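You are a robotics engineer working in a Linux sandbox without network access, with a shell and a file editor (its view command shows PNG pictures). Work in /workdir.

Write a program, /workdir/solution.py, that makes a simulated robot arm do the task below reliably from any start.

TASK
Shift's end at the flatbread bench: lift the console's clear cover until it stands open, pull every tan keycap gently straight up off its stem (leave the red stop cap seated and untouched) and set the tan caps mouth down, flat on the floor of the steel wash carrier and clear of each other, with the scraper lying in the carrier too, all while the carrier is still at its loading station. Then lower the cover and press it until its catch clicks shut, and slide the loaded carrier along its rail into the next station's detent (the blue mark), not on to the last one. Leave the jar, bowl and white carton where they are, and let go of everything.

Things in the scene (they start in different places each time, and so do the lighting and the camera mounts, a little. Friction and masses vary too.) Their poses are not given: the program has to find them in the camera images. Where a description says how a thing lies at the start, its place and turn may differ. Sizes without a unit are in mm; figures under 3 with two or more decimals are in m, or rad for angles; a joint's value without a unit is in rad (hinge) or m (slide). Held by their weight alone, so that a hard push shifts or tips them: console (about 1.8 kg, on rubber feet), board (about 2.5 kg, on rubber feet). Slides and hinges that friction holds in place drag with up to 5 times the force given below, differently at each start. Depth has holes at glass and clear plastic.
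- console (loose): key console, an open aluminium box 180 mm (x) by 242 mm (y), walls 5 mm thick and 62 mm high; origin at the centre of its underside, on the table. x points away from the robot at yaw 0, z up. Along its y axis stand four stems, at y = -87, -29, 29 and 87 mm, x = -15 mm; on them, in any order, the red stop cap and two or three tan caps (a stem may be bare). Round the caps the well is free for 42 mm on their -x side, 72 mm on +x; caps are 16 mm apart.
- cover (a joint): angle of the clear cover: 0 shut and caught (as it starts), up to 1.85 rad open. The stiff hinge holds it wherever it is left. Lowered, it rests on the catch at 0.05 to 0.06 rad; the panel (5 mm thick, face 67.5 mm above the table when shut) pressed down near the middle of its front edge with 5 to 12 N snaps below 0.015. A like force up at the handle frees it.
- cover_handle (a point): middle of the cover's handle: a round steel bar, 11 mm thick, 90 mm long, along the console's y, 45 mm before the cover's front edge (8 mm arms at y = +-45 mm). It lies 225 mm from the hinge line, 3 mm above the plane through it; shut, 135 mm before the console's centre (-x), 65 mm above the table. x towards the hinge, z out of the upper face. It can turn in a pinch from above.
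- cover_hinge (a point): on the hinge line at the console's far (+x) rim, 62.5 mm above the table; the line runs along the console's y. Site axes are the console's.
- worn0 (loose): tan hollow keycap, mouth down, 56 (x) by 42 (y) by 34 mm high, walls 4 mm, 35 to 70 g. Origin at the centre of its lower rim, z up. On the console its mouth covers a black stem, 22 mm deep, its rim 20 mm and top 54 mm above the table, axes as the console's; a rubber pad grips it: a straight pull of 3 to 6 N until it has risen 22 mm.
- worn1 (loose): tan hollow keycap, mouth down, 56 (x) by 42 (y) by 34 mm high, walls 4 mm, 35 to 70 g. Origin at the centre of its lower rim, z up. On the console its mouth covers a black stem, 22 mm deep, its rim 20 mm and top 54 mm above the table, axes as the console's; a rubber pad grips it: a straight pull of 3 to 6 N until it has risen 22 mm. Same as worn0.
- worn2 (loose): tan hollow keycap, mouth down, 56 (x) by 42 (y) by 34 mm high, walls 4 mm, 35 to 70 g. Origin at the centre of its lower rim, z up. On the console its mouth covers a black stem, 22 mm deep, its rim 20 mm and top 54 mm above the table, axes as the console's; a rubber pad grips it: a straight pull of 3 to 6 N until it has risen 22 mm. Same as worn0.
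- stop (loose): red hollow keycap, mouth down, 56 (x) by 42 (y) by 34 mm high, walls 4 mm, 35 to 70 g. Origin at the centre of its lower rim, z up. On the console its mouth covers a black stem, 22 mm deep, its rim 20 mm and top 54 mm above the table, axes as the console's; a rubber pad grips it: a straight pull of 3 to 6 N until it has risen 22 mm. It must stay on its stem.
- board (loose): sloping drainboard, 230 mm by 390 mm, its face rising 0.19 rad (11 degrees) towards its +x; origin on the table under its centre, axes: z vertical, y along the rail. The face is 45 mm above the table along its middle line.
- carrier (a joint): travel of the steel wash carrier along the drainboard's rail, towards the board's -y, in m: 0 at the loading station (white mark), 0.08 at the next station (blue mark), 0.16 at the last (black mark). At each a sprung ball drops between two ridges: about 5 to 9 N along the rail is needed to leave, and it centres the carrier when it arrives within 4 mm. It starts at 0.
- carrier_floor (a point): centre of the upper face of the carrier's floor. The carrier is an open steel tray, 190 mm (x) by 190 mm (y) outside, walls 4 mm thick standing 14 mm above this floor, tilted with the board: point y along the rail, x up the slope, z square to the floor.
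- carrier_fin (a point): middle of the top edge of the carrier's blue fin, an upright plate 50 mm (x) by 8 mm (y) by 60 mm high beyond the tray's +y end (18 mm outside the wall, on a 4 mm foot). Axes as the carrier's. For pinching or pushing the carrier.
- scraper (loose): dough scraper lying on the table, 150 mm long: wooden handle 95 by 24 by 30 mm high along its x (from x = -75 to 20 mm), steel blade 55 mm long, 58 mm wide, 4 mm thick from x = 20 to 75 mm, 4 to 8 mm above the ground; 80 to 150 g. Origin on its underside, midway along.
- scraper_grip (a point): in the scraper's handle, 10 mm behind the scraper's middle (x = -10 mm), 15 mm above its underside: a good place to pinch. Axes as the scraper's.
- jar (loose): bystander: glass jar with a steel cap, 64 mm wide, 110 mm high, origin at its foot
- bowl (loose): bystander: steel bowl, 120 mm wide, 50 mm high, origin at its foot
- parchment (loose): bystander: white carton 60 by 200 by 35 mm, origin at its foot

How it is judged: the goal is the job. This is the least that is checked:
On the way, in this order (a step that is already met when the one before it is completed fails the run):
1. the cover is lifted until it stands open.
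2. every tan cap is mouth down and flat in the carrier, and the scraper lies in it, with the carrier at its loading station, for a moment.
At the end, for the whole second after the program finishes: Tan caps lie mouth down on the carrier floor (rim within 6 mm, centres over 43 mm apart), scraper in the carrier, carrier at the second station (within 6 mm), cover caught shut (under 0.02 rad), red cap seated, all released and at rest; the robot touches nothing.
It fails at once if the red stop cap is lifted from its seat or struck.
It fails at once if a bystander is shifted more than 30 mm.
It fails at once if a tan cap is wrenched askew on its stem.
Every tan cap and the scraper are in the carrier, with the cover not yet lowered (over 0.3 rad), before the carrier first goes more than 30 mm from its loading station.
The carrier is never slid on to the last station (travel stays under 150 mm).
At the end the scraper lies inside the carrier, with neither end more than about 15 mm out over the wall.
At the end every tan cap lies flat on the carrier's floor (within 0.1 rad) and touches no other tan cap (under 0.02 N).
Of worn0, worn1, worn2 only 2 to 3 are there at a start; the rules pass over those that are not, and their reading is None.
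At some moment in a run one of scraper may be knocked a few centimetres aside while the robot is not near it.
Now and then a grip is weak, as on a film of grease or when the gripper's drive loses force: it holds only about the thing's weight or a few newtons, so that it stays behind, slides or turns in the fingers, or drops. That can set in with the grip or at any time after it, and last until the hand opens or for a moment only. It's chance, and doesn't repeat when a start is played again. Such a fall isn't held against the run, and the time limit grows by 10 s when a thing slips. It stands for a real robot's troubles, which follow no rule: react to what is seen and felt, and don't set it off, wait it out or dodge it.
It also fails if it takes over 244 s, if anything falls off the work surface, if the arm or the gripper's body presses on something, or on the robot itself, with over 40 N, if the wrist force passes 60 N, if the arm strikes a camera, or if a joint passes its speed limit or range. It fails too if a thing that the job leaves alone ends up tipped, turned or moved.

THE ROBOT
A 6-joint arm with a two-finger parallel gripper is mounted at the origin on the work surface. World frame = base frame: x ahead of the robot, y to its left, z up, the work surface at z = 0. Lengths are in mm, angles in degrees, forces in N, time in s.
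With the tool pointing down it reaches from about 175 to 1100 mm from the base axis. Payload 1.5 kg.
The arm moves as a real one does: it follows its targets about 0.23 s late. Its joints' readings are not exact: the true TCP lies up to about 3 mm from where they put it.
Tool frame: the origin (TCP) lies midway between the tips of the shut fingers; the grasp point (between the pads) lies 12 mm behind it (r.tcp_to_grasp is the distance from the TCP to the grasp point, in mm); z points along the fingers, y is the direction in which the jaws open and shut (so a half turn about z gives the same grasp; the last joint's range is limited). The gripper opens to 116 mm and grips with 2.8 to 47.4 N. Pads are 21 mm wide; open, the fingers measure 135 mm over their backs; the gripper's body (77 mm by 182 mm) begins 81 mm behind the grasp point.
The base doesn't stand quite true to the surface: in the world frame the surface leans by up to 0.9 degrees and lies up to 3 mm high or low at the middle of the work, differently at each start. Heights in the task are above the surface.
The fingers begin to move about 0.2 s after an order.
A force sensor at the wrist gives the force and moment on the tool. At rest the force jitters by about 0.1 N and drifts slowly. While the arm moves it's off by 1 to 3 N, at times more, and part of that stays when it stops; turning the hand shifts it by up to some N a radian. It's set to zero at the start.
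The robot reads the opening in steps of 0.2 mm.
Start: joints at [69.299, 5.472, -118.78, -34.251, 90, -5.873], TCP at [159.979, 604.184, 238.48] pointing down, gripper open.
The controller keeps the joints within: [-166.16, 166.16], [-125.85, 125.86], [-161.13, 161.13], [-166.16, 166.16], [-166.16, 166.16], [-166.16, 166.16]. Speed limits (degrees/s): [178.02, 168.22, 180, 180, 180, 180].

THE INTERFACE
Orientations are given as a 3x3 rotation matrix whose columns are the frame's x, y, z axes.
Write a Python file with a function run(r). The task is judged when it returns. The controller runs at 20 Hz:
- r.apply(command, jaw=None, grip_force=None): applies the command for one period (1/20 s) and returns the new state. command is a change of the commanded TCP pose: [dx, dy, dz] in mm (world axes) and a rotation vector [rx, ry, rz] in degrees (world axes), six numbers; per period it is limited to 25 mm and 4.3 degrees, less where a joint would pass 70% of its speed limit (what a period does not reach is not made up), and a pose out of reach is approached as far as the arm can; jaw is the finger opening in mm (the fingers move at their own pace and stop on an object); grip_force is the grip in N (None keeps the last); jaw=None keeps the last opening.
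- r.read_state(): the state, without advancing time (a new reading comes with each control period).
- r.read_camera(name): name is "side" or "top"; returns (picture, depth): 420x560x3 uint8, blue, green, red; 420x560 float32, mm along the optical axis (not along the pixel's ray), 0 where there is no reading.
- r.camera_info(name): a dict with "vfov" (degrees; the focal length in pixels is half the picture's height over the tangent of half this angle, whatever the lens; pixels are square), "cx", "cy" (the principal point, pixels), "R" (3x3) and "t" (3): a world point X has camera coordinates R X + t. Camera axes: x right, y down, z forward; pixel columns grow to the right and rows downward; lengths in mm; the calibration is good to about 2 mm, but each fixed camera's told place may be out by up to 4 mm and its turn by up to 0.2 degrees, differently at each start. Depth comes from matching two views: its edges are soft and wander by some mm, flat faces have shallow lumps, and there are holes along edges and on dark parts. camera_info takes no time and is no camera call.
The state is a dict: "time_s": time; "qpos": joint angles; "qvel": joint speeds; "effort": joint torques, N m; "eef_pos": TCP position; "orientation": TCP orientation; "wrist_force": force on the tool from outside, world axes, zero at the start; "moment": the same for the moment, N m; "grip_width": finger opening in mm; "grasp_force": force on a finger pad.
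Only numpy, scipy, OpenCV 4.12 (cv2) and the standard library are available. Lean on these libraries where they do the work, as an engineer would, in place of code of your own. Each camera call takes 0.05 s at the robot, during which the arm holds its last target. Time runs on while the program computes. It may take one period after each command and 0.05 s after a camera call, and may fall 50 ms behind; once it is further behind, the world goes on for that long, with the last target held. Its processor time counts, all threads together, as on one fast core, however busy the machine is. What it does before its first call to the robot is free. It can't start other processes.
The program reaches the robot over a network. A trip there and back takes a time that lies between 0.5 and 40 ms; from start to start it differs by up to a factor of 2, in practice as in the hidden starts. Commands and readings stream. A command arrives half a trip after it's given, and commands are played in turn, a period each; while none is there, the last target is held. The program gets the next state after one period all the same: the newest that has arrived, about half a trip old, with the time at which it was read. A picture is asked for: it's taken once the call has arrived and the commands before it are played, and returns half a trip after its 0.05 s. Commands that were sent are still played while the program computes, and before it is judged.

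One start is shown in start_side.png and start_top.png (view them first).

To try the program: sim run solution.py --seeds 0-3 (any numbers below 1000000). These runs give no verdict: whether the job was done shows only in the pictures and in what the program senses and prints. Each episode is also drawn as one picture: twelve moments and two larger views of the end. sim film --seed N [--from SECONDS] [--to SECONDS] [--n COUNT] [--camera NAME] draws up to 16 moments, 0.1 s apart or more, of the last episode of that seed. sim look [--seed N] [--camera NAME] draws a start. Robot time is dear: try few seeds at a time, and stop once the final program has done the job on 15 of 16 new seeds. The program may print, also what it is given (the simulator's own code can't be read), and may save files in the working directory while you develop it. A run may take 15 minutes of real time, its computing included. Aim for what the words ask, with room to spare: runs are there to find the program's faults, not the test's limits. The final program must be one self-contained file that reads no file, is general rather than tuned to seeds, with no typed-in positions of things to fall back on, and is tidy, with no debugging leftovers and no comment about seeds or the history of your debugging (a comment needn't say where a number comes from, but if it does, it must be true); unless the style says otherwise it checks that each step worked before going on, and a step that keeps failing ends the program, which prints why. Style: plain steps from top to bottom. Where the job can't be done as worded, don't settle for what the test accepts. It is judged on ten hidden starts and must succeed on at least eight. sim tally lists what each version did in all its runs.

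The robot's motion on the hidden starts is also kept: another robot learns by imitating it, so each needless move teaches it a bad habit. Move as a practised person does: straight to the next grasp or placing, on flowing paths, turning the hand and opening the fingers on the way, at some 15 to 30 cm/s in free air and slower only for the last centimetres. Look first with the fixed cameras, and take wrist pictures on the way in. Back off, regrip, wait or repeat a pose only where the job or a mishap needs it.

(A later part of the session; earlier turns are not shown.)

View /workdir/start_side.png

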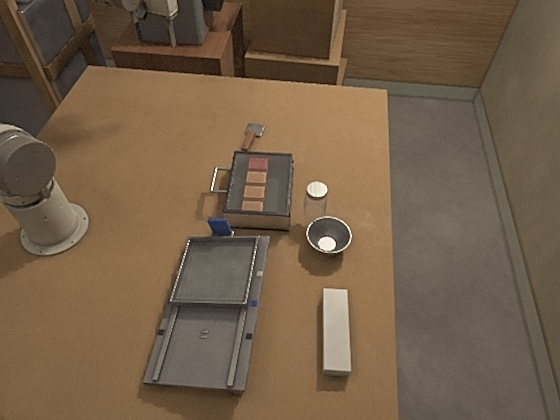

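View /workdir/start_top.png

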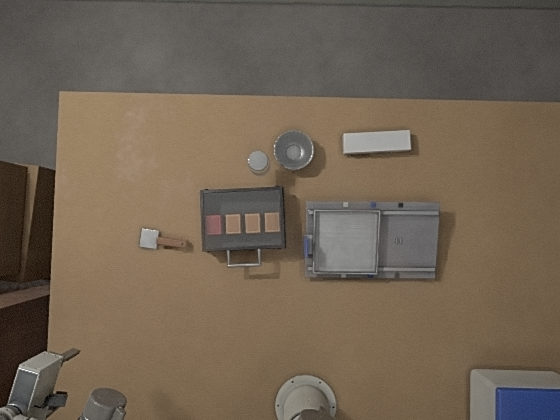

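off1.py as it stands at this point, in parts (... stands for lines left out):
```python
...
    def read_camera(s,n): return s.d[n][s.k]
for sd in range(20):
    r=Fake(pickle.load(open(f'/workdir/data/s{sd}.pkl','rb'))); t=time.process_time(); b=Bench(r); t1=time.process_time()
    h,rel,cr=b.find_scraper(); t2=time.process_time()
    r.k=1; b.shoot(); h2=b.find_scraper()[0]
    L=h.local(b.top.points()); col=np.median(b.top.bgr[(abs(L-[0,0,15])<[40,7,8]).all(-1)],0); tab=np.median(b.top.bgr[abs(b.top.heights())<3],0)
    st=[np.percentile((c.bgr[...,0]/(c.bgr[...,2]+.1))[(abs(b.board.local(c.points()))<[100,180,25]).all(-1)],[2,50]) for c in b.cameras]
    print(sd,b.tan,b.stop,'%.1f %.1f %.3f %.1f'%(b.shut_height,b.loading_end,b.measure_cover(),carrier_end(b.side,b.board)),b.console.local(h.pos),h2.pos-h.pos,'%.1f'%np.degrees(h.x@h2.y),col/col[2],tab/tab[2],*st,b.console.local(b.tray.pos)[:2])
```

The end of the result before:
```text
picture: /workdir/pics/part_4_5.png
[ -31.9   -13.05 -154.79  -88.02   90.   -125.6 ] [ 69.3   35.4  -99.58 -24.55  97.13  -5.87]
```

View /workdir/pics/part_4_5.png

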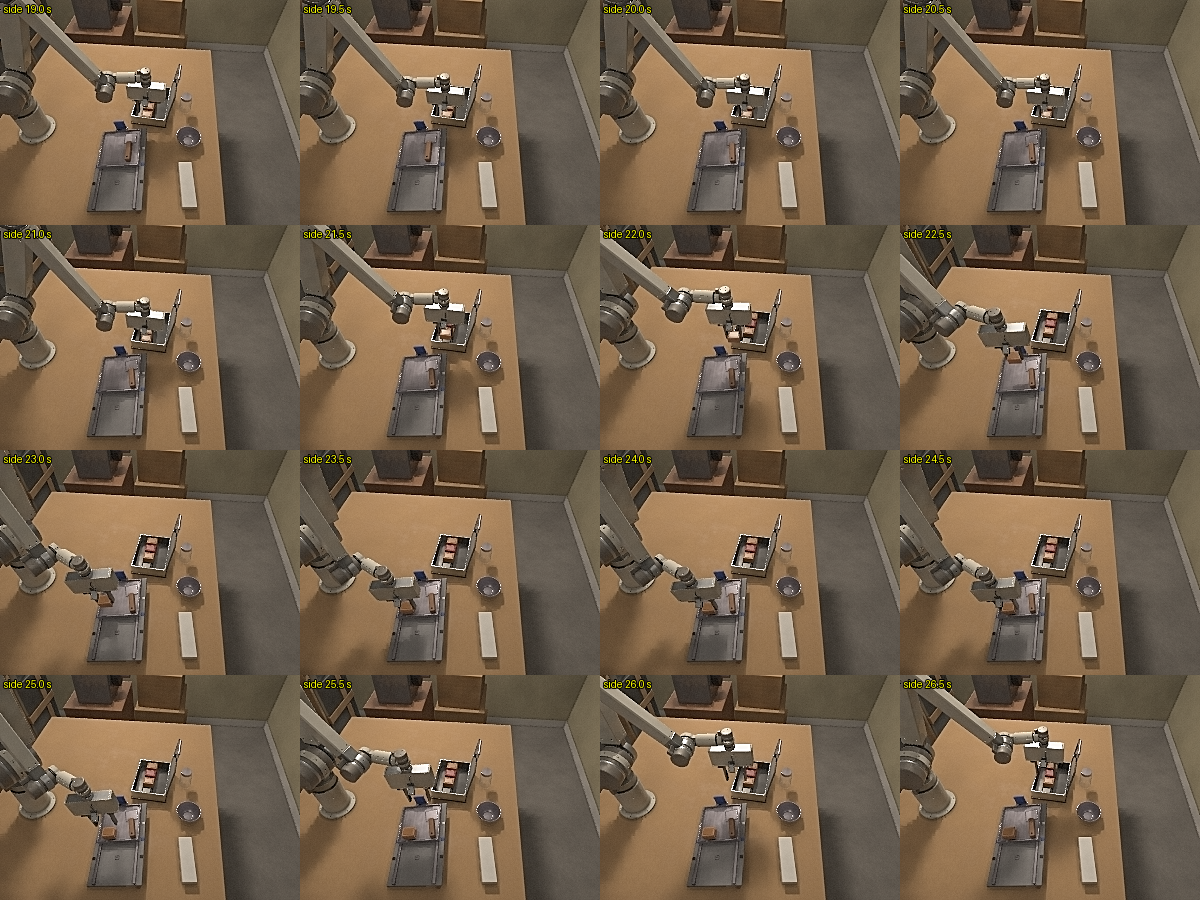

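```bash
cd /workdir; cat > kin.py <<'E'
from lg import *
from scipy.optimize import least_squares
S=[l[3] for s in (1,2,5) for l in load(s)['L'][::10]]
Q=np.radians([s['qpos'] for s in S]);P=np.array([s['eef_pos'] for s in S]);Z=np.array([s['orientation'][:,2] for s in S])
def res(p):
    h,a,b,c,d,e,off=p; q1,q2,q3,q4=Q[:,:4].T
    W=P-d*Z; r=W[:,0]*np.cos(q1)+W[:,1]*np.sin(q1); t=-W[:,0]*np.sin(q1)+W[:,1]*np.cos(q1)
    f=q2-q3; g=f+q4
    return np.r_[r-(e+a*np.sin(q2)+b*np.sin(f)+c*np.sin(g)),W[:,2]-(h+a*np.cos(q2)+b*np.cos(f)+c*np.cos(g)),t-off]
s=least_squares(res,[150,500,500,150,250,0,0]); print(s.x,abs(s.fun).max())
h,a,b,c,d,e,off=s.x
for lean in (0,11):
  for z in (10,60,100,165,230):
    out=[]
    for r in (260,300,340,380,420):
        wr=r-d*np.sin(np.radians(lean))-c*np.cos(np.radians(lean))-e; wz=z+d*np.cos(np.radians(lean))-c*np.sin(np.radians(lean))-h
        out.append(np.degrees(np.arccos((wr**2+wz**2-a*a-b*b)/(2*a*b))))
    print(lean,z,np.array(out))
E
python3 kin.py; python3 - <<'E'
import sys; sys.path.insert(0,'/workdir')
import os; os.chdir('/workdir')
from lg import *
import cv2
ims=[]
for s in (1,2,3,4):
    T=[x for x in load(s)['S'] if x[1]=='top']; ims.append(np.vstack([T[0][2][0][150:350,80:280],T[-1][2][0][150:350,80:280]]))
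cv2.imwrite('pics/z.png',np.hstack(ims))
E
```

View /workdir/pics/z.png

```text
[287.03 472.81 493.73 168.54 241.32  -0.    63.92] 4.547473508864641e-13
0 10 [168.61 163.99 159.27 154.48 149.63]
0 60 [169.29 164.47 159.64 154.79 149.89]
0 100 [167.61 163.26 158.69 154.01 149.23]
0 165 [162.28 158.98 155.16 151.01 146.62]
0 230 [155.54 153.02 149.91 146.35 142.44]
11 10 [169.96 166.65 162.62 158.27 153.72]
11 60 [174.17 169.45 164.69 159.89 155.06]
11 100 [174.4  169.57 164.77 159.96 155.11]
11 165 [168.89 165.82 161.97 157.74 153.27]
11 230 [161.65 159.62 156.76 153.3  149.44]
```

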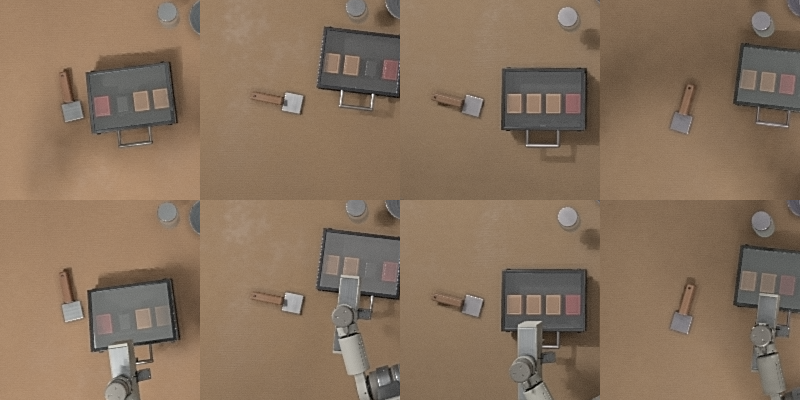

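```bash
cd /workdir; cat > solution.py <<'E'
"""Flatbread bench: open the console, load its tan keycaps and the scraper into the
wash carrier, shut the cover and slide the carrier on to the next station.

Lengths are in mm, angles in rad, forces in N. Everything is planned in the
table's frame: x ahead of the robot, z square to the surface and zero on it.
"""
from collections import deque
from itertools import product

import cv2
import numpy as np
from scipy.optimize import least_squares
from scipy.spatial import cKDTree
from scipy.spatial.transform import Rotation

DT = 0.05
UP = np.array([0.0, 0.0, 1.0])
QUARTER = np.pi / 2
FAST, BRISK, NEAR, CREEP = 280, 190, 80, 12     # mm/s
TURN_RATE = 1.25                                # rad/s
CARRY_HEIGHT = 165                              # fingertips: what they hold clears the fin
TRIES = 4

# Console frame.
STEM_X, STEM_YS, SEATED_Z = -15, (-87, -29, 29, 87), 37
HINGE = np.array([90, 0, 62.5])
COVER_TOP = 67.5
OPEN_ANGLE = 1.76

# Board and carrier frames.
SLOPE = 0.19
LOADING_STATION = (-1, 79, 14)                  # the carrier's floor, from the middle of the face
STATION_PITCH = 80
FIN_GRIP = (-7, 114, 36)
CAP_LANE, SCRAPER_LANE = -41, 44                # x of the row of caps and of the scraper
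CAP_PITCH = 55

# A cap and the scraper's handle are boxes with these half sizes, their frames at their middles.
CAP = np.array([28, 21, 17])
HANDLE = np.array([47.5, 12, 15])
SCRAPER_MIDDLE = 27.5                           # from the handle's middle towards the blade
GRIP_DEPTH = 22                                 # of the fingertips below a thing's top
SCRAPER = "scraper"


class Stuck(Exception):
    """A step keeps failing."""


# ---------------------------------------------------------------- geometry

def turn(axis, angle):
    return Rotation.from_euler(axis, angle).as_matrix()


def unit(vector):
    return vector / np.linalg.norm(vector)


class Frame:
    def __init__(self, pos, rot):
        self.pos, self.rot = np.array(pos, float), rot
        self.x, self.y, self.z = rot.T

    def at(self, x, y, z):
        return self.pos + self.rot @ [x, y, z]

    def local(self, points):
        return (points - self.pos) @ self.rot

    def moved(self, x=0, y=0, z=0, yaw=0):
        return Frame(self.at(x, y, z), self.rot @ turn("z", yaw))

    def corners(self, half):
        return np.array([self.at(x * half[0], y * half[1], 0) for x, y in product((-1, 1), repeat=2)])


def upright(x, y, yaw):
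    return Frame([x, y, 0], turn("z", yaw))


def frame_along(pos, x, up):
    """The frame with this x axis whose z is nearest to up."""
    y = unit(np.cross(up, x))
    return Frame(pos, np.c_[x, y, np.cross(x, y)])


def table_frame(plane):
    """The frame of the surface z = ax + by + c in the robot's world."""
    a, b, c = plane
    return Frame([0, 0, c], turn("y", -np.arctan(a)) @ turn("x", np.arctan(b)))


def box_distance(points, half):
    """Signed distance from points to a box centred on the origin."""
    q = abs(points) - half
    return np.linalg.norm(np.maximum(q, 0), axis=-1) + np.minimum(q.max(-1), 0)


def cap_distance(points):
    """Signed distance to a hollow cap, its mouth towards -z."""
    return np.maximum(box_distance(points, CAP), -box_distance(points + [0, 0, 4], CAP - [4, 4, 0]))


def hand_rotation(grasp):
    """Fingers down the frame's z, jaws along its x; of the two half turns,
    the one that keeps the last joint clear of its limits."""
    rot = np.c_[grasp.y, grasp.x, -grasp.z]
    twist = np.arctan2(rot[1, 0], rot[0, 0]) - np.arctan2(grasp.pos[1], grasp.pos[0])
    return rot if (np.degrees(twist) + 28) % 360 < 180 else rot @ turn("z", np.pi)


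def on_cover(console, angle, radius, y=0):
    """A point of the cover, radius from its hinge."""
    return console.at(*HINGE + turn("y", angle) @ [-radius, y, 3])


# ---------------------------------------------------------------- seeing

class Camera:
    """A fixed camera, referred to the table as that camera itself sees it."""

    def __init__(self, r, name):
        self.r, self.name = r, name
        self.shoot()
        info = r.camera_info(name)
        v, u = np.indices(self.depth.shape)
        focal = len(v) / 2 / np.tan(np.radians(info["vfov"]) / 2)
        rays = np.dstack([(u - info["cx"]) / focal, (v - info["cy"]) / focal, np.ones(u.shape)]) @ info["R"]
        eye = -np.transpose(info["R"]) @ info["t"]
        points = (eye + rays[::3, ::3] * self.depth[::3, ::3, None]).reshape(-1, 3)
        points = points[(abs(points[:, 2]) < 25) & (np.hypot(points[:, 0], points[:, 1]) < 1000)]
        terms, flat = np.c_[points[:, :2], np.ones(len(points))], slice(None)
        for tolerance in (10, 6, 6, 6):
            self.plane = np.linalg.lstsq(terms[flat], points[flat, 2], rcond=None)[0]
            flat = abs(points[:, 2] - terms @ self.plane) < tolerance
        table = table_frame(self.plane)
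        self.eye, self.rays = table.local(eye), rays @ table.rot

    def shoot(self):
        self.bgr, self.depth = self.r.read_camera(self.name)

    def points(self, where):
        return self.eye + self.rays[where] * self.depth[where][..., None]

    def heights(self):
        """Height of every pixel above the table; holes read as the camera's own height."""
        return self.eye[2] + self.rays[..., 2] * self.depth

    def cloud(self):
        """The points that stand clear of the table."""
        return self.points((self.depth > 0) & (self.heights() > 12))

    def cast(self, origin, normal, where):
        """Where the pixels' rays meet a plane."""
        rays = self.rays[where]
        return self.eye + rays * ((origin - self.eye) @ normal / (rays @ normal))[..., None]

    def warm(self):
        """Pixels that are tan, brown or red rather than grey, black or blue."""
        blue, red = self.bgr[..., 0], self.bgr[..., 2]
        return (blue < 0.85 * red) & (red > 45)


def cleaned(mask, size):
    """The mask without its specks and its parts thinner than size pixels."""
    return cv2.morphologyEx(cv2.medianBlur(mask.astype(np.uint8), 3), cv2.MORPH_OPEN, np.ones((size, size)))


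def contours(mask):
    """The contours of the mask's patches, largest first."""
    found = cv2.findContours(mask, cv2.RETR_EXTERNAL, cv2.CHAIN_APPROX_NONE)[0]
    return sorted(found, key=cv2.contourArea, reverse=True)


def pixels(contour):
    return contour[:, 0, 1], contour[:, 0, 0]


def fit_rectangle(outline):
    """Pose (x, y, yaw within 45 degrees of zero) and size of a rectangular outline."""
    xy = outline[:, :2]
    centre, size, degrees = cv2.minAreaRect(xy.astype(np.float32))
    quarters = round(degrees / 90)

    def misfit(q):
        return (abs((xy - q[:2]) @ turn("z", q[2])[:2, :2]) - q[3:] / 2).max(1)

    guess = [*centre, np.radians(degrees - 90 * quarters), *(size[::-1] if quarters % 2 else size)]
    q = least_squares(misfit, guess, loss="soft_l1", x_scale=[1, 1, 0.01, 1, 1], ftol=1e-4).x
    return q[:3], q[3:]


def fit_body(points, guess, distance):
    """Fit a body, given by its distance function, to points. Returns its frame and the misfit."""
    def frame(q):
        return Frame(guess.at(*q[:3]), guess.rot @ cv2.Rodrigues(q[3:] / 30)[0])

    fit = least_squares(lambda q: np.r_[distance(frame(q).local(points)), 0.3 * q], np.zeros(6),
                        loss="soft_l1", f_scale=2, ftol=2e-3)
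    return frame(fit.x), np.mean(abs(fit.fun[:-6]))


def refit_box(cloud, box, half):
    """The frame of a box that lies about where it is expected; None if its top does not show."""
    for margin in (10, 7):
        points = cloud[box_distance(box.local(cloud), half) < margin]
        if len(points) < 60:
            return None
        box, _ = fit_body(points[::1 + len(points) // 400], box, lambda p: box_distance(p, half))
    on_top = (abs(box.local(points) - [0, 0, half[2]]) < [0.55 * half[0], 0.55 * half[1], 5]).all(1)
    return box if on_top.sum() >= 20 else None


def find_console(camera):
    """The shut cover's clear panel leaves a crisp rectangular hole in the depth."""
    for contour in contours(cleaned(camera.depth == 0, 7))[:6]:
        pose, size = fit_rectangle(camera.cast(COVER_TOP * UP, UP, pixels(contour)))
        if np.allclose(size, (157, 218), atol=14):
            return pose
    raise Stuck(f"the {camera.name} camera does not show the console")


def find_board(top):
    """The frame of the drainboard's sloping face."""
    height = top.heights()
    raised = (height > 14) & (height < 150)
    for contour in contours(cleaned(raised, 25)):
        pose, size = fit_rectangle(top.cast(45 * UP, UP, pixels(contour)))
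        if np.allclose(size, (224, 388), atol=40):
            break
    else:
        raise Stuck("the top camera does not show the drainboard")

    def face_at(x, y, yaw):
        return Frame([x, y, 45], turn("z", yaw) @ turn("y", -SLOPE))

    for _ in range(2):
        face = face_at(*pose)
        on_face = top.cast(face.pos, face.z, raised)
        mask = raised.copy()
        mask[raised] = (abs(face.local(on_face)[:, :2]) < [130, 210]).all(1) & (height[raised] > 0.6 * on_face[:, 2])
        pose, _ = fit_rectangle(top.cast(face.pos, face.z, pixels(contours(cleaned(mask, 5))[0])))
    return face_at(*pose)


def find_caps(top, console):
    """The y of the stems that carry a tan cap, and of the one with the red cap."""
    panel = top.depth == 0
    spots, colours = console.local(top.cast((SEATED_Z + CAP[2]) * UP, UP, panel)), top.bgr[panel]
    yellowness = {}
    for y in STEM_YS:
        blue, green, red = np.median(colours[(abs(spots[:, :2] - [STEM_X, y]) < [18, 12]).all(1)], 0)
        if red - blue > 0.15 * red:
            yellowness[y] = (green - blue) / (red - blue)
    if len(yellowness) < 3:
        raise Stuck("fewer than three keycaps show through the cover")
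    stop = min(yellowness, key=yellowness.get)
    return [y for y in yellowness if y != stop], stop


class Bench:
    """What is known about the things on the bench. Methods work on the latest pictures."""

    def __init__(self, r):
        self.top, self.side = self.cameras = Camera(r, "top"), Camera(r, "side")
        self.table = table_frame((self.top.plane + self.side.plane) / 2)
        seen = [find_console(camera) for camera in self.cameras]
        pose = np.mean(seen, 0)
        for camera, own in zip(self.cameras, seen):     # split the cameras' disagreement
            camera.eye[:2] += pose[:2] - own[:2]
        self.console = upright(*pose)
        self.tan, stop = find_caps(self.top, self.console)
        self.seated = self.tan + [stop]                 # stems that still carry a cap
        self.cover = 0.0
        self.shut_height = self.front_height()
        self.board = find_board(self.top)
        self.tray = self.board.moved(*LOADING_STATION)
        self.loading_end = self.carrier_end()
        self.slots = {stem: self.tray.moved(CAP_LANE, y, CAP[2])
                      for stem, y in zip(self.tan, np.linspace(-CAP_PITCH, CAP_PITCH, len(self.tan)))}
        self.loaded = {}                                # by stem or SCRAPER: its frame, None while astray
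        height = self.top.heights()                     # the bench without its loose things
        self.ground = np.where((height < 12) | (height > 150) | (self.top.warm() & (height < 40)), 0, height)

    def shoot(self):
        for camera in self.cameras:
            camera.shoot()

    def cloud(self):
        return np.vstack([camera.cloud() for camera in self.cameras])

    def seat(self, stem):
        return self.console.moved(STEM_X, stem, SEATED_Z)

    def refit_console(self):
        """Follow the open console, which the pull on its cover may have shifted a little."""
        points = self.console.local(self.side.cloud())
        points = points[(abs(points - [0, 0, 45]) < [120, 145, 21]).all(1)][::2]
        boxes = [((STEM_X, y, SEATED_Z), CAP) for y in self.seated]
        boxes += [((x, 0, 31), (2.5, 121, 31)) for x in (-87.5, 87.5)]
        boxes += [((0, y, 31), (90, 2.5, 31)) for y in (-118.5, 118.5)]
        centres, halves = np.array(boxes).transpose(1, 0, 2)

        def misfit(q):
            return box_distance(upright(*q).local(points)[:, None] - centres, halves).min(1)

        x, y, yaw = least_squares(misfit, [0, 0, 0], loss="cauchy", f_scale=3, x_scale=[1, 1, 0.01], ftol=1e-4).x
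        self.console = self.console.moved(x, y, 0, yaw if abs(yaw) > 0.015 else 0)

    def front_height(self):
        """Height of the cover's front corner and handle while the cover is low."""
        points = self.console.local(self.side.cloud())
        points = points[(abs(points - [-105, -75, 90]) < [40, 50, 35]).all(1)]
        if not len(points):
            raise Stuck("the side camera does not show the cover")
        return np.percentile(points[:, 2], 75)

    def measure_cover(self):
        """The cover's angle, from the side bars of its frame or, when it is low, from its front."""
        x, y, z = (self.console.local(self.cloud()) - HINGE - 3 * UP).T
        radius, angle = np.hypot(x, z), np.arctan2(z, -x)
        bars = (abs(abs(y) - 85) < 43) & (abs(radius - 155) < 35) & (angle > 0.22) & (angle < 1.95)
        self.cover = np.median(angle[bars]) if bars.sum() > 40 else (self.front_height() - self.shut_height) / 180

    def carrier_end(self):
        """The y, on the board, where the face steps up to the carrier's leading wall."""
        points = self.board.local(self.top.cloud())
        points = points[(abs(points - [0, -80, 10]) < [70, 105, 25]).all(1)]
        points = points[np.argsort(points[:, 1])]
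        return points[np.argmin(np.cumsum(np.sign(points[:, 2] - 7))), 1]

    def cap_on_stem(self, stem):
        """How far the cap has risen on its stem; None if it is not there."""
        seat, cloud = self.seat(stem), self.cloud()
        x, y, z = seat.local(cloud).T
        above = z[(abs(x) < 20) & (abs(y) < 14) & (z > CAP[2] - 6) & (z < CAP[2] + 30)]
        cap = len(above) > 30 and refit_box(cloud[z > 8], seat.moved(z=np.median(above) - CAP[2]), CAP)
        if cap and cap.z[2] > np.cos(0.2) and (abs(seat.local(cap.pos)[:2]) < 7).all():
            return max(seat.local(cap.pos)[2], 0)
        return None

    def loose_patches(self, floor, scraper=None):
        """Masks of the warm-coloured things, not accounted for, that stand over floor above the ground."""
        top = self.top
        height = top.heights()
        mask = (height - self.ground > floor) & (height < 150) & top.warm()
        points = top.points(mask)
        known = [(self.seat(stem), CAP) for stem in self.seated] + [(scraper, HANDLE)]
        known += [(box, HANDLE if name == SCRAPER else CAP) for name, box in self.loaded.items()]
        mask[mask] = np.all([box_distance(box.local(points), half) > 6 for box, half in known if box], axis=0)
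        mask = cv2.morphologyEx(mask.astype(np.uint8), cv2.MORPH_CLOSE, np.ones((3, 3)))
        filled = cv2.drawContours(np.zeros_like(mask), contours(mask), -1, 1, cv2.FILLED)
        return [(cv2.drawContours(np.zeros_like(mask), [c], -1, 1, cv2.FILLED) > 0) & (top.depth > 0)
                for c in contours(cleaned(filled, 4)) if 70 < cv2.contourArea(c) < 900]

    def find_scraper(self):
        """The frame of the scraper's handle, x towards the blade; None if it does not show."""
        top = self.top
        for patch in self.loose_patches(16):
            points = top.points(patch)
            level = np.percentile(points[:, 2], 70)
            xy = top.cast(level * UP, UP, patch)[:, :2]
            spread, axes = np.linalg.eigh(np.cov(xy.T))
            if not np.allclose(np.sqrt(12 * spread), (28, 92), atol=(12, 18)):
                continue
            handle = upright(*xy.mean(0), np.arctan2(axes[1, 1], axes[0, 1])).moved(z=level - HANDLE[2])
            if level > 36:                              # not flat on the table
                handle, _ = fit_body(points, handle, lambda p: box_distance(p, HANDLE))
            relief = top.heights() - self.ground
            low = (top.depth > 0) & (abs(relief) < 28)
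            spots = handle.local(top.cast(handle.at(0, 0, -7), handle.z, low))[:, :2]
            ends = [relief[low][(abs(spots - [x, 0]) < [18, 20]).all(1)] for x in (78, -78)]
            ahead, behind = (np.median(end) if len(end) else 0 for end in ends)
            return handle.moved(yaw=0 if ahead > behind else np.pi)
        return None

    def find_cap(self):
        """The frame of a stray cap, whichever way up it lies; None if none shows."""
        patches = self.loose_patches(10, None if self.loaded.get(SCRAPER) else self.find_scraper())
        if not patches:
            return None
        points, side = self.top.points(patches[0]), self.side.cloud()
        crest, ground = np.percentile(points[:, 2], 85), np.median(self.ground[patches[0]])
        side = side[(side[:, 2] > max(ground + 10, crest - 45)) & (side[:, 2] < crest + 25)]
        side = side[cKDTree(points[:, :2]).query(side[:, :2], distance_upper_bound=5)[0] < 5]
        centre, _, degrees = cv2.minAreaRect(points[points[:, 2] > crest - 14, :2].astype(np.float32))
        points = np.vstack([points, side])
        ways_up = [turn("x", n * QUARTER) for n in range(4)] + [turn("y", n * QUARTER) for n in (1, 3)]
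        fits = []
        for way_up, yaw in product(ways_up, (0, QUARTER)):
            rot = turn("z", np.radians(degrees) + yaw) @ way_up
            fits.append(fit_body(points, Frame([*centre, crest - abs(rot[2]) @ CAP], rot), cap_distance))
        return min(fits, key=lambda fit: fit[1])[0]

    def cap_in_place(self, stem, cap):
        """Mouth down on the carrier's floor, and at its slot or else clear of the other things' places."""
        if cap.z @ self.tray.z < np.cos(0.12) or abs(self.tray.local(cap.pos)[2] - CAP[2]) > 5:
            return False
        corners = self.tray.local(cap.corners(CAP))
        if abs(corners[:, :2]).max() > 96 or corners[:, 0].max() > 6:
            return False
        others = [self.loaded.get(other) or slot for other, slot in self.slots.items() if other != stem]
        gap = min(box_distance(a.local(b.corners(CAP)) * [1, 1, 0], CAP).min()
                  for other in others for a, b in ((cap, other), (other, cap)))
        return gap > 4 or abs(self.slots[stem].local(cap.corners(CAP))[:, 1]).max() < CAP[1] + 4

    def scraper_in_place(self, handle):
        """Lying on the carrier's floor, both ends inside the walls."""
        ends = self.tray.local(np.array([handle.at(-HANDLE[0], 0, 0), handle.at(SCRAPER_MIDDLE + 75, 0, 0)]))
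        height = self.tray.local(handle.pos)[2]
        return abs(ends[:, :2]).max() < 94 and abs(height - HANDLE[2]) < 6 and abs(handle.x @ self.tray.z) < 0.12

    def load_in_order(self):
        """Check everything that should be in the carrier, and mark what is not as astray."""
        cloud = self.cloud()
        cloud = cloud[(abs(self.tray.local(cloud) - [0, 0, 40]) < [110, 110, 22]).all(1)]
        for name, box in self.loaded.items():
            self.loaded[name] = box and refit_box(cloud, box, HANDLE if name == SCRAPER else CAP)
        for name, box in self.loaded.items():
            if name == SCRAPER:
                box = box or self.find_scraper()
                self.loaded[name] = box if box and self.scraper_in_place(box) else None
            elif box and not self.cap_in_place(name, box):
                self.loaded[name] = None
        return all(self.loaded.values())

    def clearest(self, options, body, half):
        """Of the (grasp, opening) options, best first, the first with room for the hand, or else
        the least crowded; and whether it is crowded."""
        cloud = self.cloud()
        cloud = cloud[(cloud[:, 2] < 150) & (np.linalg.norm(cloud - body.pos, axis=1) < 220)]
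        cloud = cloud[box_distance(body.local(cloud), half) > 6]
        edges = [on_cover(self.console, self.cover, radius, y) for radius in range(0, 190, 12) for y in (-121, 121)]
        cloud = np.vstack([cloud, np.repeat(edges, 10, axis=0)])
        counts = []
        for grasp, opening in options:
            x, y, z = grasp.local(cloud).T
            fingers = (abs(abs(x) - opening / 2 - 5) < 9) & (abs(y) < 15) & (z > 0)
            housing = (abs(x) < 101) & (abs(y) < 48) & (z > 85)
            counts.append(max((fingers | housing).sum(), 3))
        return *options[np.argmin(counts)], min(counts) > 3

    def free_spot(self):
        """A frame on the bare table to the console's left, x away from the robot."""
        cloud = self.top.cloud()
        things = cKDTree(cloud[cloud[:, 2] < 150, :2])
        spots = [upright(0, 0, azimuth).moved(radius)
                 for azimuth in np.radians(range(30, 70, 5)) for radius in (480, 540, 600)]
        return max(spots, key=lambda spot: min(things.query(spot.pos[:2])[0], 200))


# ---------------------------------------------------------------- moving

class Arm:
    """Streams a smoothed goal pose to the robot, so that consecutive moves flow into each other."""

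    BLEND = np.hanning(10)[1:-1] / np.hanning(10).sum()

    def __init__(self, r, table):
        self.r, self.table = r, table
        self.jaw = self.grip = None
        self.forces = deque(maxlen=12)
        state = r.read_state()
        self.sense(state)
        self.sent = Frame(self.tcp, table.rot.T @ state["orientation"])
        self.hold_at(self.sent)

    def sense(self, state):
        self.tcp = self.table.local(state["eef_pos"])
        self.force = state["wrist_force"] @ self.table.rot
        self.width = state["grip_width"]
        self.forces.append(self.force)

    def hold_at(self, goal):
        """Drop the motion still under way and hold this pose."""
        self.goal = goal
        self.goals = deque([np.c_[goal.rot, goal.pos]] * len(self.BLEND), maxlen=len(self.BLEND))

    def tick(self):
        self.goals.append(np.c_[self.goal.rot, self.goal.pos])
        blend = np.tensordot(self.BLEND, self.goals, 1)
        pose = Frame(blend[:, 3], Rotation.from_matrix(blend[:, :3]).as_matrix())
        spin = Rotation.from_matrix(pose.rot @ self.sent.rot.T).as_rotvec(degrees=True)
        command = np.r_[self.table.rot @ (pose.pos - self.sent.pos), self.table.rot @ spin]
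        self.sent = pose
        self.sense(self.r.apply(command, jaw=self.jaw, grip_force=self.grip))

    def wait(self, longest, until=lambda: False):
        for _ in range(round(longest / DT)):
            if until():
                return True
            self.tick()
        return False

    def flush(self):
        """Send the rest of the motion; the arm itself is still on its way."""
        self.wait(1, lambda: np.linalg.norm(self.sent.pos - self.goal.pos) < 0.3)

    def settle(self, within=3.5):
        def arrived():
            return np.linalg.norm(self.tcp - self.goal.pos) < within

        if not self.wait(1.5, arrived) and np.linalg.norm(self.force) < 5:
            self.sent = Frame(self.tcp, self.sent.rot)      # the controller cut a command short: make it up
            self.wait(1, arrived)

    def move(self, legs, rot=None, until=lambda: False):
        """Run the goal along legs of (position, speed), turning to rot on the way.
        Returns True if until() cut it short."""
        start = self.goal
        corners = np.array([start.pos] + [pos for pos, _ in legs])
        times = np.r_[0, np.cumsum(np.linalg.norm(np.diff(corners, axis=0), axis=1) / [v for _, v in legs] + 1e-6)]
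        spin = Rotation.from_matrix((start.rot if rot is None else rot) @ start.rot.T).as_rotvec()
        ticks = max(1, round(max(times[-1], np.linalg.norm(spin) / TURN_RATE) / DT))
        for share in np.arange(1, ticks + 1) / ticks:
            pos = [np.interp(share * times[-1], times, axis) for axis in corners.T]
            self.goal = Frame(pos, cv2.Rodrigues(share * spin)[0] @ start.rot)
            self.tick()
            if until():
                return True
        return False

    def back(self, distance):
        """The point that far behind the goal, along the fingers."""
        return self.goal.at(0, 0, -distance)

    def stop(self):
        """Stop pushing: hold the hand just short of where it is."""
        self.hold_at(Frame(self.tcp - 0.5 * self.goal.z, self.sent.rot))

    def bumped(self, normal):
        """Whether something has just begun to push the hand along normal."""
        return (self.force - np.median(self.forces, 0)) @ normal > 4.5

    def strained(self):
        return np.linalg.norm(self.force) > 25

    def close(self, grip):
        """Close the fingers until they come to rest."""
        self.jaw, self.grip = 0, grip
        opening = self.width
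        self.wait(0.5, lambda: self.width < opening - 2)
        widths = deque([opening], maxlen=3)
        while widths[0] - self.width > 0.8:
            widths.append(self.width)
            self.tick()

    def feel(self, size):
        """Close softly on a fixed thing and centre the hand on it. Where it is felt to be
        corrects the cameras' frame from then on. Returns whether the thing is there."""
        free = self.force
        self.close(3)
        if not -4 < self.width - size < 30:
            return False
        push = (self.force - free) @ self.goal.y
        if abs(push) > 2 and self.width > size + 0.8:
            yielded = (self.tcp - self.goal.pos) @ self.goal.y
            shift = (yielded + np.sign(push) * (self.width - size) / 2) * self.goal.y
            self.table = Frame(self.table.at(*shift), self.table.rot)
            self.sent = Frame(self.sent.pos - shift, self.sent.rot)
            self.wait(0.5, lambda: self.width < size + 2.5)
        return self.width < size + 5

    def open(self, opening):
        self.jaw = opening
        self.tick()

    def wait_open(self):
        self.wait(0.8, lambda: self.width > self.jaw - 8)


def route(arm, bench, end, rot, overhang=0, until=lambda: False):
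    """Arc across to end while turning to rot, clear of the fin and of the raised cover.
    overhang is how far what is held sticks out beyond the hand. True if until() cut it short."""
    start = arm.goal.pos
    across = (end - start) * [1, 1, 0]
    if np.linalg.norm(across) < 40:
        return arm.move([(end, BRISK)], rot, until)
    shoulder = unit(across) * min(45, 0.4 * np.linalg.norm(across))
    a, b = bench.console.local(np.array([start + shoulder * (start[2] < CARRY_HEIGHT + 30), end - shoulder]))
    a[2], b[2] = max(a[2], CARRY_HEIGHT), max(b[2], CARRY_HEIGHT)
    corners = [a, b]
    if bench.cover > 1:
        side = 175 + overhang
        for share in sorted((y - a[1]) / (b[1] - a[1]) for y in (-side, side) if (a[1] - y) * (b[1] - y) < 0):
            gate = a + share * (b - a)
            if b[2] > 280:                      # bound for the raised handle: pass over the cover
                gate[2] = b[2] - 25
            corners.insert(-1, gate)
        for corner in corners:                  # otherwise pass in front of it
            if abs(corner[1]) < side + 1 and corner[2] < 255:
                corner[0] = min(corner[0], 10 - overhang)
    return arm.move([(bench.console.at(*corner), FAST) for corner in corners] + [(end, BRISK)], rot, until)


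def rise(arm, least=0, height=135):
    """Draw the hand straight back: by least, or as far as brings it up to height."""
    distance = max(least, min(height - arm.goal.pos[2], 70))
    if distance > 0:
        arm.move([(arm.back(distance), BRISK)])


def reach(arm, bench, grasp, opening, wary=False):
    """Bring the open hand to a grasp: a frame at the fingertips' place, x along the jaws.
    A wary reach feels its way down the last part. Returns whether it got there."""
    arm.jaw = opening
    route(arm, bench, grasp.at(0, 0, 55), hand_rotation(grasp))
    if not wary:
        arm.move([(grasp.at(0, 0, 22), BRISK), (grasp.pos, NEAR)])
    elif arm.move([(grasp.at(0, 0, 36), NEAR), (grasp.pos, CREEP)], until=lambda: arm.bumped(grasp.z)):
        arm.stop()
        return grasp.local(arm.tcp)[2] < 10
    arm.flush()
    return True


def set_down(arm, target, normal):
    """Lower what is held until it touches, and let go. True if it landed as expected."""
    held = arm.width
    arm.grip = 8                                # it slides in the pads rather than being pressed hard
    legs = [(target + 28 * normal, BRISK), (target + 6 * normal, NEAR), (target - 12 * normal, CREEP)]
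    touched = arm.move(legs, until=lambda: arm.width < held - 12 or arm.bumped(normal))
    landed = touched and arm.width > held - 12 and abs((arm.tcp - target) @ normal) < 7
    arm.stop()
    arm.open(held + 13)
    arm.wait_open()
    return landed


def carry(arm, bench, place, lift, overhang=0):
    """Lift what is held and set it down at a grasp frame. False if it was lost or landed oddly."""
    held = arm.width

    def lost():
        return arm.width < held - 12

    if arm.move([(arm.back(lift), BRISK)], until=lost):
        return False
    if route(arm, bench, place.at(0, 0, 75), hand_rotation(place), overhang, lost):
        return False
    return set_down(arm, place.pos, place.z)


def stand_aside(arm, bench):
    """Draw the hand in towards the base, out of both cameras' way, and take pictures."""
    rise(arm)
    azimuth = np.arctan2(arm.goal.pos[1], arm.goal.pos[0])
    aside = upright(0, 0, azimuth).moved(330, 0, 230, QUARTER)
    route(arm, bench, aside.pos, hand_rotation(aside))
    arm.settle(15)
    bench.shoot()


def bar_grasp(bench, angle, depth):
    return Frame(on_cover(bench.console, angle, 225) - depth * UP, bench.console.rot)


def swing(arm, bench, stages, depth):
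    """Move the cover by its handle through stages of (end angle, jaw, grip); depth(angle) is how far
    the fingertips reach past the bar. False if the bar was lost or the hand was strained."""
    angle, direction = bench.cover, np.sign(stages[-1][0] - stages[0][0])
    for end, jaw, grip in stages:
        if (end - angle) * direction <= 0:
            continue
        arm.jaw, arm.grip = jaw, grip
        arm.wait(0.6, lambda: arm.width < 28)
        angles = np.linspace(angle, end, 20)[1:]
        legs = [(bar_grasp(bench, a, depth(a)).pos, np.clip(10 + 400 * a, 35, 130)) for a in angles]
        if arm.move(legs, until=lambda: arm.width < 6 or arm.strained()):
            arm.stop()
            return False
        angle = end
    return True


# ---------------------------------------------------------------- loose things

def scraper_grasp(bench, handle):
    """The grasp across the handle, near the scraper's middle if there is room."""
    level = frame_along(handle.pos, handle.x, UP)
    options = [(level.moved(x, 0, HANDLE[2] - depth, QUARTER), opening)
               for x, depth, opening in product((17.5, -5, -30), (GRIP_DEPTH - 1, 13), (54, 42, 34))]
    return bench.clearest(options, handle, HANDLE)


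def fetch_scraper(arm, bench, handle):
    """Take the scraper to its lane in the carrier. Returns whether that went as expected."""
    grasp, opening, crowded = scraper_grasp(bench, handle)
    if not reach(arm, bench, grasp, opening, wary=crowded or handle.pos[2] > 22):
        return False
    arm.settle(5)
    arm.close(30)
    if not 18 < arm.width < 36:
        arm.open(opening)
        arm.wait_open()
        return False
    blade = np.sign(arm.goal.x @ handle.x) * np.sign(hand_rotation(bench.tray)[:, 0] @ bench.tray.y)
    place = bench.tray.moved(SCRAPER_LANE, -SCRAPER_MIDDLE * blade, HANDLE[2], blade * QUARTER)
    along, _, up = handle.local(grasp.pos)
    if not carry(arm, bench, place.moved(along, 0, up, QUARTER), 85, overhang=50):
        return False
    bench.loaded[SCRAPER] = place
    return True


def roll_cap(arm, bench, cap, spot):
    """Give a cap on the bare table a quarter turn towards mouth down, by taking it with the hand
    leaning one way and setting it down leaning the other."""
    across = max((0, 1), key=lambda axis: abs(cap.rot[:, axis] @ spot.x))
    level = frame_along(cap.pos, unit(cap.rot[:, across] * [1, 1, 0]), UP)
    way = np.sign(cap.z @ level.y) if abs(cap.z[2]) < 0.7 else np.sign(level.x @ spot.x)
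    grasp = Frame(cap.pos, level.rot @ turn("x", -way * QUARTER / 2))
    reach(arm, bench, grasp, 2 * CAP[across] + 26)
    arm.settle()
    arm.close(20)
    roll = Rotation.from_rotvec(way * QUARTER * level.x).as_matrix()
    target = np.r_[cap.pos[:2], abs((roll @ cap.rot)[2]) @ CAP]
    arm.move([(target + 45 * UP, NEAR)])
    arm.move([(target + 50 * UP, NEAR)], roll @ arm.goal.rot)
    set_down(arm, target, UP)


def fetch_cap(arm, bench, cap, stem, spot):
    """Take a stray cap to its slot or, if it cannot be held the right way for that, to the free spot."""
    uppermost = np.argmax(abs(cap.rot[2]))
    up = cap.rot[:, uppermost] * np.sign(cap.rot[2, uppermost])
    options = []
    for across, depth, room in product((0, 1), (GRIP_DEPTH, 14), (24, 14, 8)):
        if across != uppermost:
            grasp = frame_along(cap.pos, cap.rot[:, across], up if up[2] > 0.94 else UP)
            options.append((grasp.moved(z=CAP[uppermost] - depth), 2 * CAP[across] + room))
    grasp, opening, _ = bench.clearest(options, cap, CAP)
    if not reach(arm, bench, grasp, opening, wary=True):
        return
    arm.settle()
    arm.close(16)
    if arm.width < 30:
        arm.open(opening)
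        arm.wait_open()
        return
    tips = (arm.tcp - cap.pos) @ grasp.z
    if cap.z @ grasp.z > 0.98 and abs(arm.width - 2 * CAP[0]) < 3:
        slot = bench.slots[stem]
        if carry(arm, bench, slot.moved(z=tips), 70):
            bench.loaded[stem] = slot
    else:
        carry(arm, bench, spot.moved(z=CAP[uppermost] + tips), 70)


def put_right(arm, bench):
    """After a mishap: look from aside and bring back, one move at a time, whatever has gone astray."""
    spot = None
    for _ in range(2 * TRIES):
        stand_aside(arm, bench)
        if bench.load_in_order():
            return
        stems = [stem for stem in bench.slots if bench.loaded.get(stem, True) is None]
        cap = bench.find_cap() if stems else None
        if cap:
            stem = min(stems, key=lambda stem: np.linalg.norm(bench.slots[stem].pos - cap.pos))
            spot = spot or bench.free_spot()
            if bench.cap_in_place(stem, cap):
                bench.loaded[stem] = cap
            elif cap.z[2] < 0.7 and np.linalg.norm(cap.pos - spot.pos) < 80:
                roll_cap(arm, bench, cap, spot)
            else:
                fetch_cap(arm, bench, cap, stem, spot)
        elif bench.loaded.get(SCRAPER, True) is None and (handle := bench.find_scraper()):
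            fetch_scraper(arm, bench, handle)
        if all(bench.loaded.values()):
            return
    astray = ["the scraper" if name == SCRAPER else "a tan cap" for name, box in bench.loaded.items() if not box]
    raise Stuck(" and ".join(astray) + " could not be brought into the carrier")


def reach_and_check(arm, bench, grasp, opening):
    """Reach a grasp on the console or the fin and, while the arm settles, check the load so far."""
    reach(arm, bench, grasp, opening)
    if bench.loaded:
        bench.shoot()
        if not bench.load_in_order():
            print("The load is out of order: putting it right.")
            rise(arm, 40)
            put_right(arm, bench)
            rise(arm)
            reach(arm, bench, grasp, opening)
    arm.settle()


# ---------------------------------------------------------------- the job

def open_cover(arm, bench):
    """The hinge is nearly stiff enough to tip the console. So the bar is pinched only while the
    cover is low; then it is pushed, loose between the fingers. It rolls on the finger that pushes,
    and drawing the hand out faster than it rolls turns the friction along the arc."""
    def depth(angle):
        return np.interp(angle, (0, 0.65, 1.57), (28, 24.4, 11))

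    for _ in range(TRIES):
        reach_and_check(arm, bench, bar_grasp(bench, bench.cover, depth(bench.cover)), 40)
        if bench.cover > 0.8 or arm.feel(10):
            if swing(arm, bench, [(0.25, 0, 22), (0.8, 0, 10), (OPEN_ANGLE, 13, 12)], depth):
                arm.settle()
        arm.open(40)
        bench.shoot()
        bench.measure_cover()
        if bench.cover > 0.6:
            bench.refit_console()
        arm.wait_open()
        rise(arm, 36, height=0)
        if bench.cover > OPEN_ANGLE - 0.1:
            arm.move([(bench.console.at(55, bench.tan[0] / 3, 312), FAST)])
            return
        print(f"The cover stayed at {bench.cover:.2f} rad: taking the handle again.")
    raise Stuck("the cover would not open")


def load_cap(arm, bench, stem):
    slot, risen = bench.slots[stem], 0
    for _ in range(TRIES):
        rise(arm)
        reach_and_check(arm, bench, bench.seat(stem).moved(z=CAP[2] - GRIP_DEPTH + risen), 80)
        if arm.feel(2 * CAP[0]):
            arm.grip = 16
            arm.move([(arm.back(26), 40)])
            if carry(arm, bench, slot.moved(z=CAP[2] - GRIP_DEPTH), 32):
                bench.seated.remove(stem)
                bench.loaded[stem] = slot
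                return
        print("A cap slipped: looking for it.")
        arm.open(max(arm.jaw, arm.width + 13))
        arm.wait_open()
        rise(arm)
        arm.settle(15)
        bench.shoot()
        if bench.cap_on_stem(stem) is None:
            stand_aside(arm, bench)
        risen = bench.cap_on_stem(stem)
        if risen is None:
            bench.seated.remove(stem)
            bench.loaded[stem] = slot
            put_right(arm, bench)
            return
    raise Stuck("a tan cap would not come off its stem")


def load_scraper(arm, bench):
    bench.top.shoot()
    handle = bench.find_scraper()
    rise(arm)
    if handle:
        # A last look on the way in, before the arm hides it, shows whether it has been knocked aside.
        grasp, arm.jaw, _ = scraper_grasp(bench, handle)
        route(arm, bench, grasp.at(0, 0, 55), hand_rotation(grasp),
              until=lambda: np.linalg.norm((arm.goal.pos - grasp.pos)[:2]) < 130)
        bench.top.shoot()
        if fetch_scraper(arm, bench, bench.find_scraper() or handle):
            return
    print("The scraper is not where it should be: looking for it.")
    bench.loaded[SCRAPER] = None
    put_right(arm, bench)


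def shut_cover(arm, bench):
    for _ in range(TRIES):
        rise(arm, 36)
        reach_and_check(arm, bench, bar_grasp(bench, bench.cover, 15), 40)
        free = arm.force
        pressed = (swing(arm, bench, [(0.7, 13, 12), (0.05, 0, 12)], lambda angle: 15)
                   and arm.move([(arm.back(-26), 10)], until=lambda: (arm.force - free)[2] > 14))
        arm.stop()
        arm.open(40)
        arm.wait_open()
        bench.shoot()
        bench.measure_cover()
        if bench.cover < (0.028 if pressed else 0.012):
            return
        print(f"The cover stayed at {bench.cover:.2f} rad: taking the handle again.")
    raise Stuck("the cover would not catch")


def slide_carrier(arm, bench):
    """The fin is held loosely, so that the rail guides the carrier and the detent can centre it."""
    travel = 0
    for _ in range(TRIES):
        rise(arm, 36)
        reach_and_check(arm, bench, bench.tray.moved(0, -travel).moved(*FIN_GRIP, QUARTER), 40)
        if arm.feel(8):
            arm.jaw, arm.grip = 9, 20
            push = STATION_PITCH - travel
            if arm.move([(arm.goal.pos - (push + np.sign(push)) * bench.tray.y, 70)], until=arm.strained):
                arm.stop()
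            arm.settle(2.5)
        arm.open(34)
        arm.wait_open()
        arm.move([(arm.back(60), BRISK)])
        arm.settle(5)
        bench.top.shoot()
        travel = bench.loading_end - bench.carrier_end()
        if abs(travel - STATION_PITCH) < 6:
            return
        print(f"The carrier stopped after {travel:.0f} mm: taking the fin again.")
        bench.loaded.clear()
    raise Stuck("the carrier would not stay at the next station")


def run(r):
    try:
        bench = Bench(r)
        arm = Arm(r, bench.table)
        open_cover(arm, bench)
        for stem in bench.tan:
            load_cap(arm, bench, stem)
        load_scraper(arm, bench)
        shut_cover(arm, bench)
        slide_carrier(arm, bench)
        print("Done.")
    except Stuck as why:
        print(f"Stopped: {why}.")
E
cat > spy.txt <<'E'

def _spy(owner,name,show):
    f=getattr(owner,name) if owner else globals()[name]
    def g(*a,**k):
        o=f(*a,**k)
        s=show(a,o)
        if s is not None: print('%.1f %s'%(_W.t,name),s)
        return o
    setattr(owner,name,g) if owner else globals().__setitem__(name,g)
def _d(b,f): return None if not f else '%s tilt%.2f yaw%.0f'%(np.round(b.tray.local(f.pos)).astype(int),np.arccos(min(1,f.z@b.tray.z)),np.degrees(np.arctan2(f.x@b.tray.y,f.x@b.tray.x)))
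_spy(Bench,'load_in_order',lambda a,o:[_d(a[0],f) for f in a[0].loaded.values()] if (not o or len(a[0].loaded)>len(a[0].tan) and a[0].cover<1) else None)
_spy(Bench,'measure_cover',lambda a,o:round(a[0].cover,3))
_spy(Bench,'carrier_end',lambda a,o:round(a[0].loading_end-o,1) if hasattr(a[0],'loading_end') else None)
_spy(Bench,'find_cap',lambda a,o:o and (np.round(o.pos),np.round(o.z,2),np.round(o.x,2)))
_spy(Bench,'find_scraper',lambda a,o:o and (np.round(a[0].console.local(o.pos)),np.round(o.x,2)))
_spy(Bench,'cap_on_stem',lambda a,o:str(o))
_spy(Bench,'clearest',lambda a,o:o[1:] if o[2] or o[1] not in (54,80) else None)
_spy(None,'set_down',lambda a,o:None if o else (o,np.round(a[0].tcp-a[1],1)))
_spy(Arm,'feel',lambda a,o:None if o else (o,a[0].width))
E
./go.sh solution.py "6 7" spy.txt; python3 plot.py 6
```

View /workdir/pics/plot.png

```text
seed 6: ran (57.51 s)
  peaks (forces smoothed over 0.04 s; joint_speed as a share of its limit): {'wrist_N': 31.92, 'joint_speed': 0.33}
  printed:
    8.3 measure_cover 1.753
    31.3 find_scraper (array([-101.,  261.,   13.]), array([-0.95,  0.3 ,  0.  ]))
    33.2 find_scraper (array([-98., 260.,  13.]), array([-0.94,  0.35,  0.  ]))
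    49.8 measure_cover -0.003
    52.3 load_in_order ['[-38 -55  17] tilt0.02 yaw-3', '[-39   0  19] tilt0.02 yaw2', '[-41  54  19] tilt0.06 yaw4', '[ 49 -25  14] tilt0.50 yaw89']
    56.1 carrier_end 83.2
    Done.
seed 6 drawn, picture: /workdir/pics/film_30_6.png
1 run
seed 7: ran (73.31 s, 0.25 s of it while the program computed)
  peaks (forces smoothed over 0.04 s; joint_speed as a share of its limit): {'wrist_N': 28.17, 'joint_speed': 0.43}
  printed:
    7.8 measure_cover 1.748
    32.8 find_scraper (array([-111.,  255.,   15.]), array([-0.97, -0.24,  0.  ]))
    35.3 find_scraper (array([-109.,  254.,   16.]), array([-0.97, -0.23,  0.  ]))
    52.5 measure_cover -0.009
    55.5 load_in_order ['[-39 -56  17] tilt0.09 yaw2', '[-38   0  18] tilt0.05 yaw2', None, '[ 49 -33  14] tilt0.30 yaw93']
    The load is out of order: putting it right.
    57.7 load_in_order ['[-39 -54  17] tilt0.07 yaw2', '[-38   1  18] tilt0.04 yaw1', None, '[ 50 -34  14] tilt0.40 yaw93']
    57.7 find_cap (array([ 636., -100.,   70.]), array([-0.24,  0.14,  0.96]), array([-0.96,  0.07, -0.25]))
    57.7 clearest (np.int64(70), False)
    71.9 carrier_end 83.7
    Done.
seed 7 drawn, picture: /workdir/pics/film_31_7.png
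1 run
```

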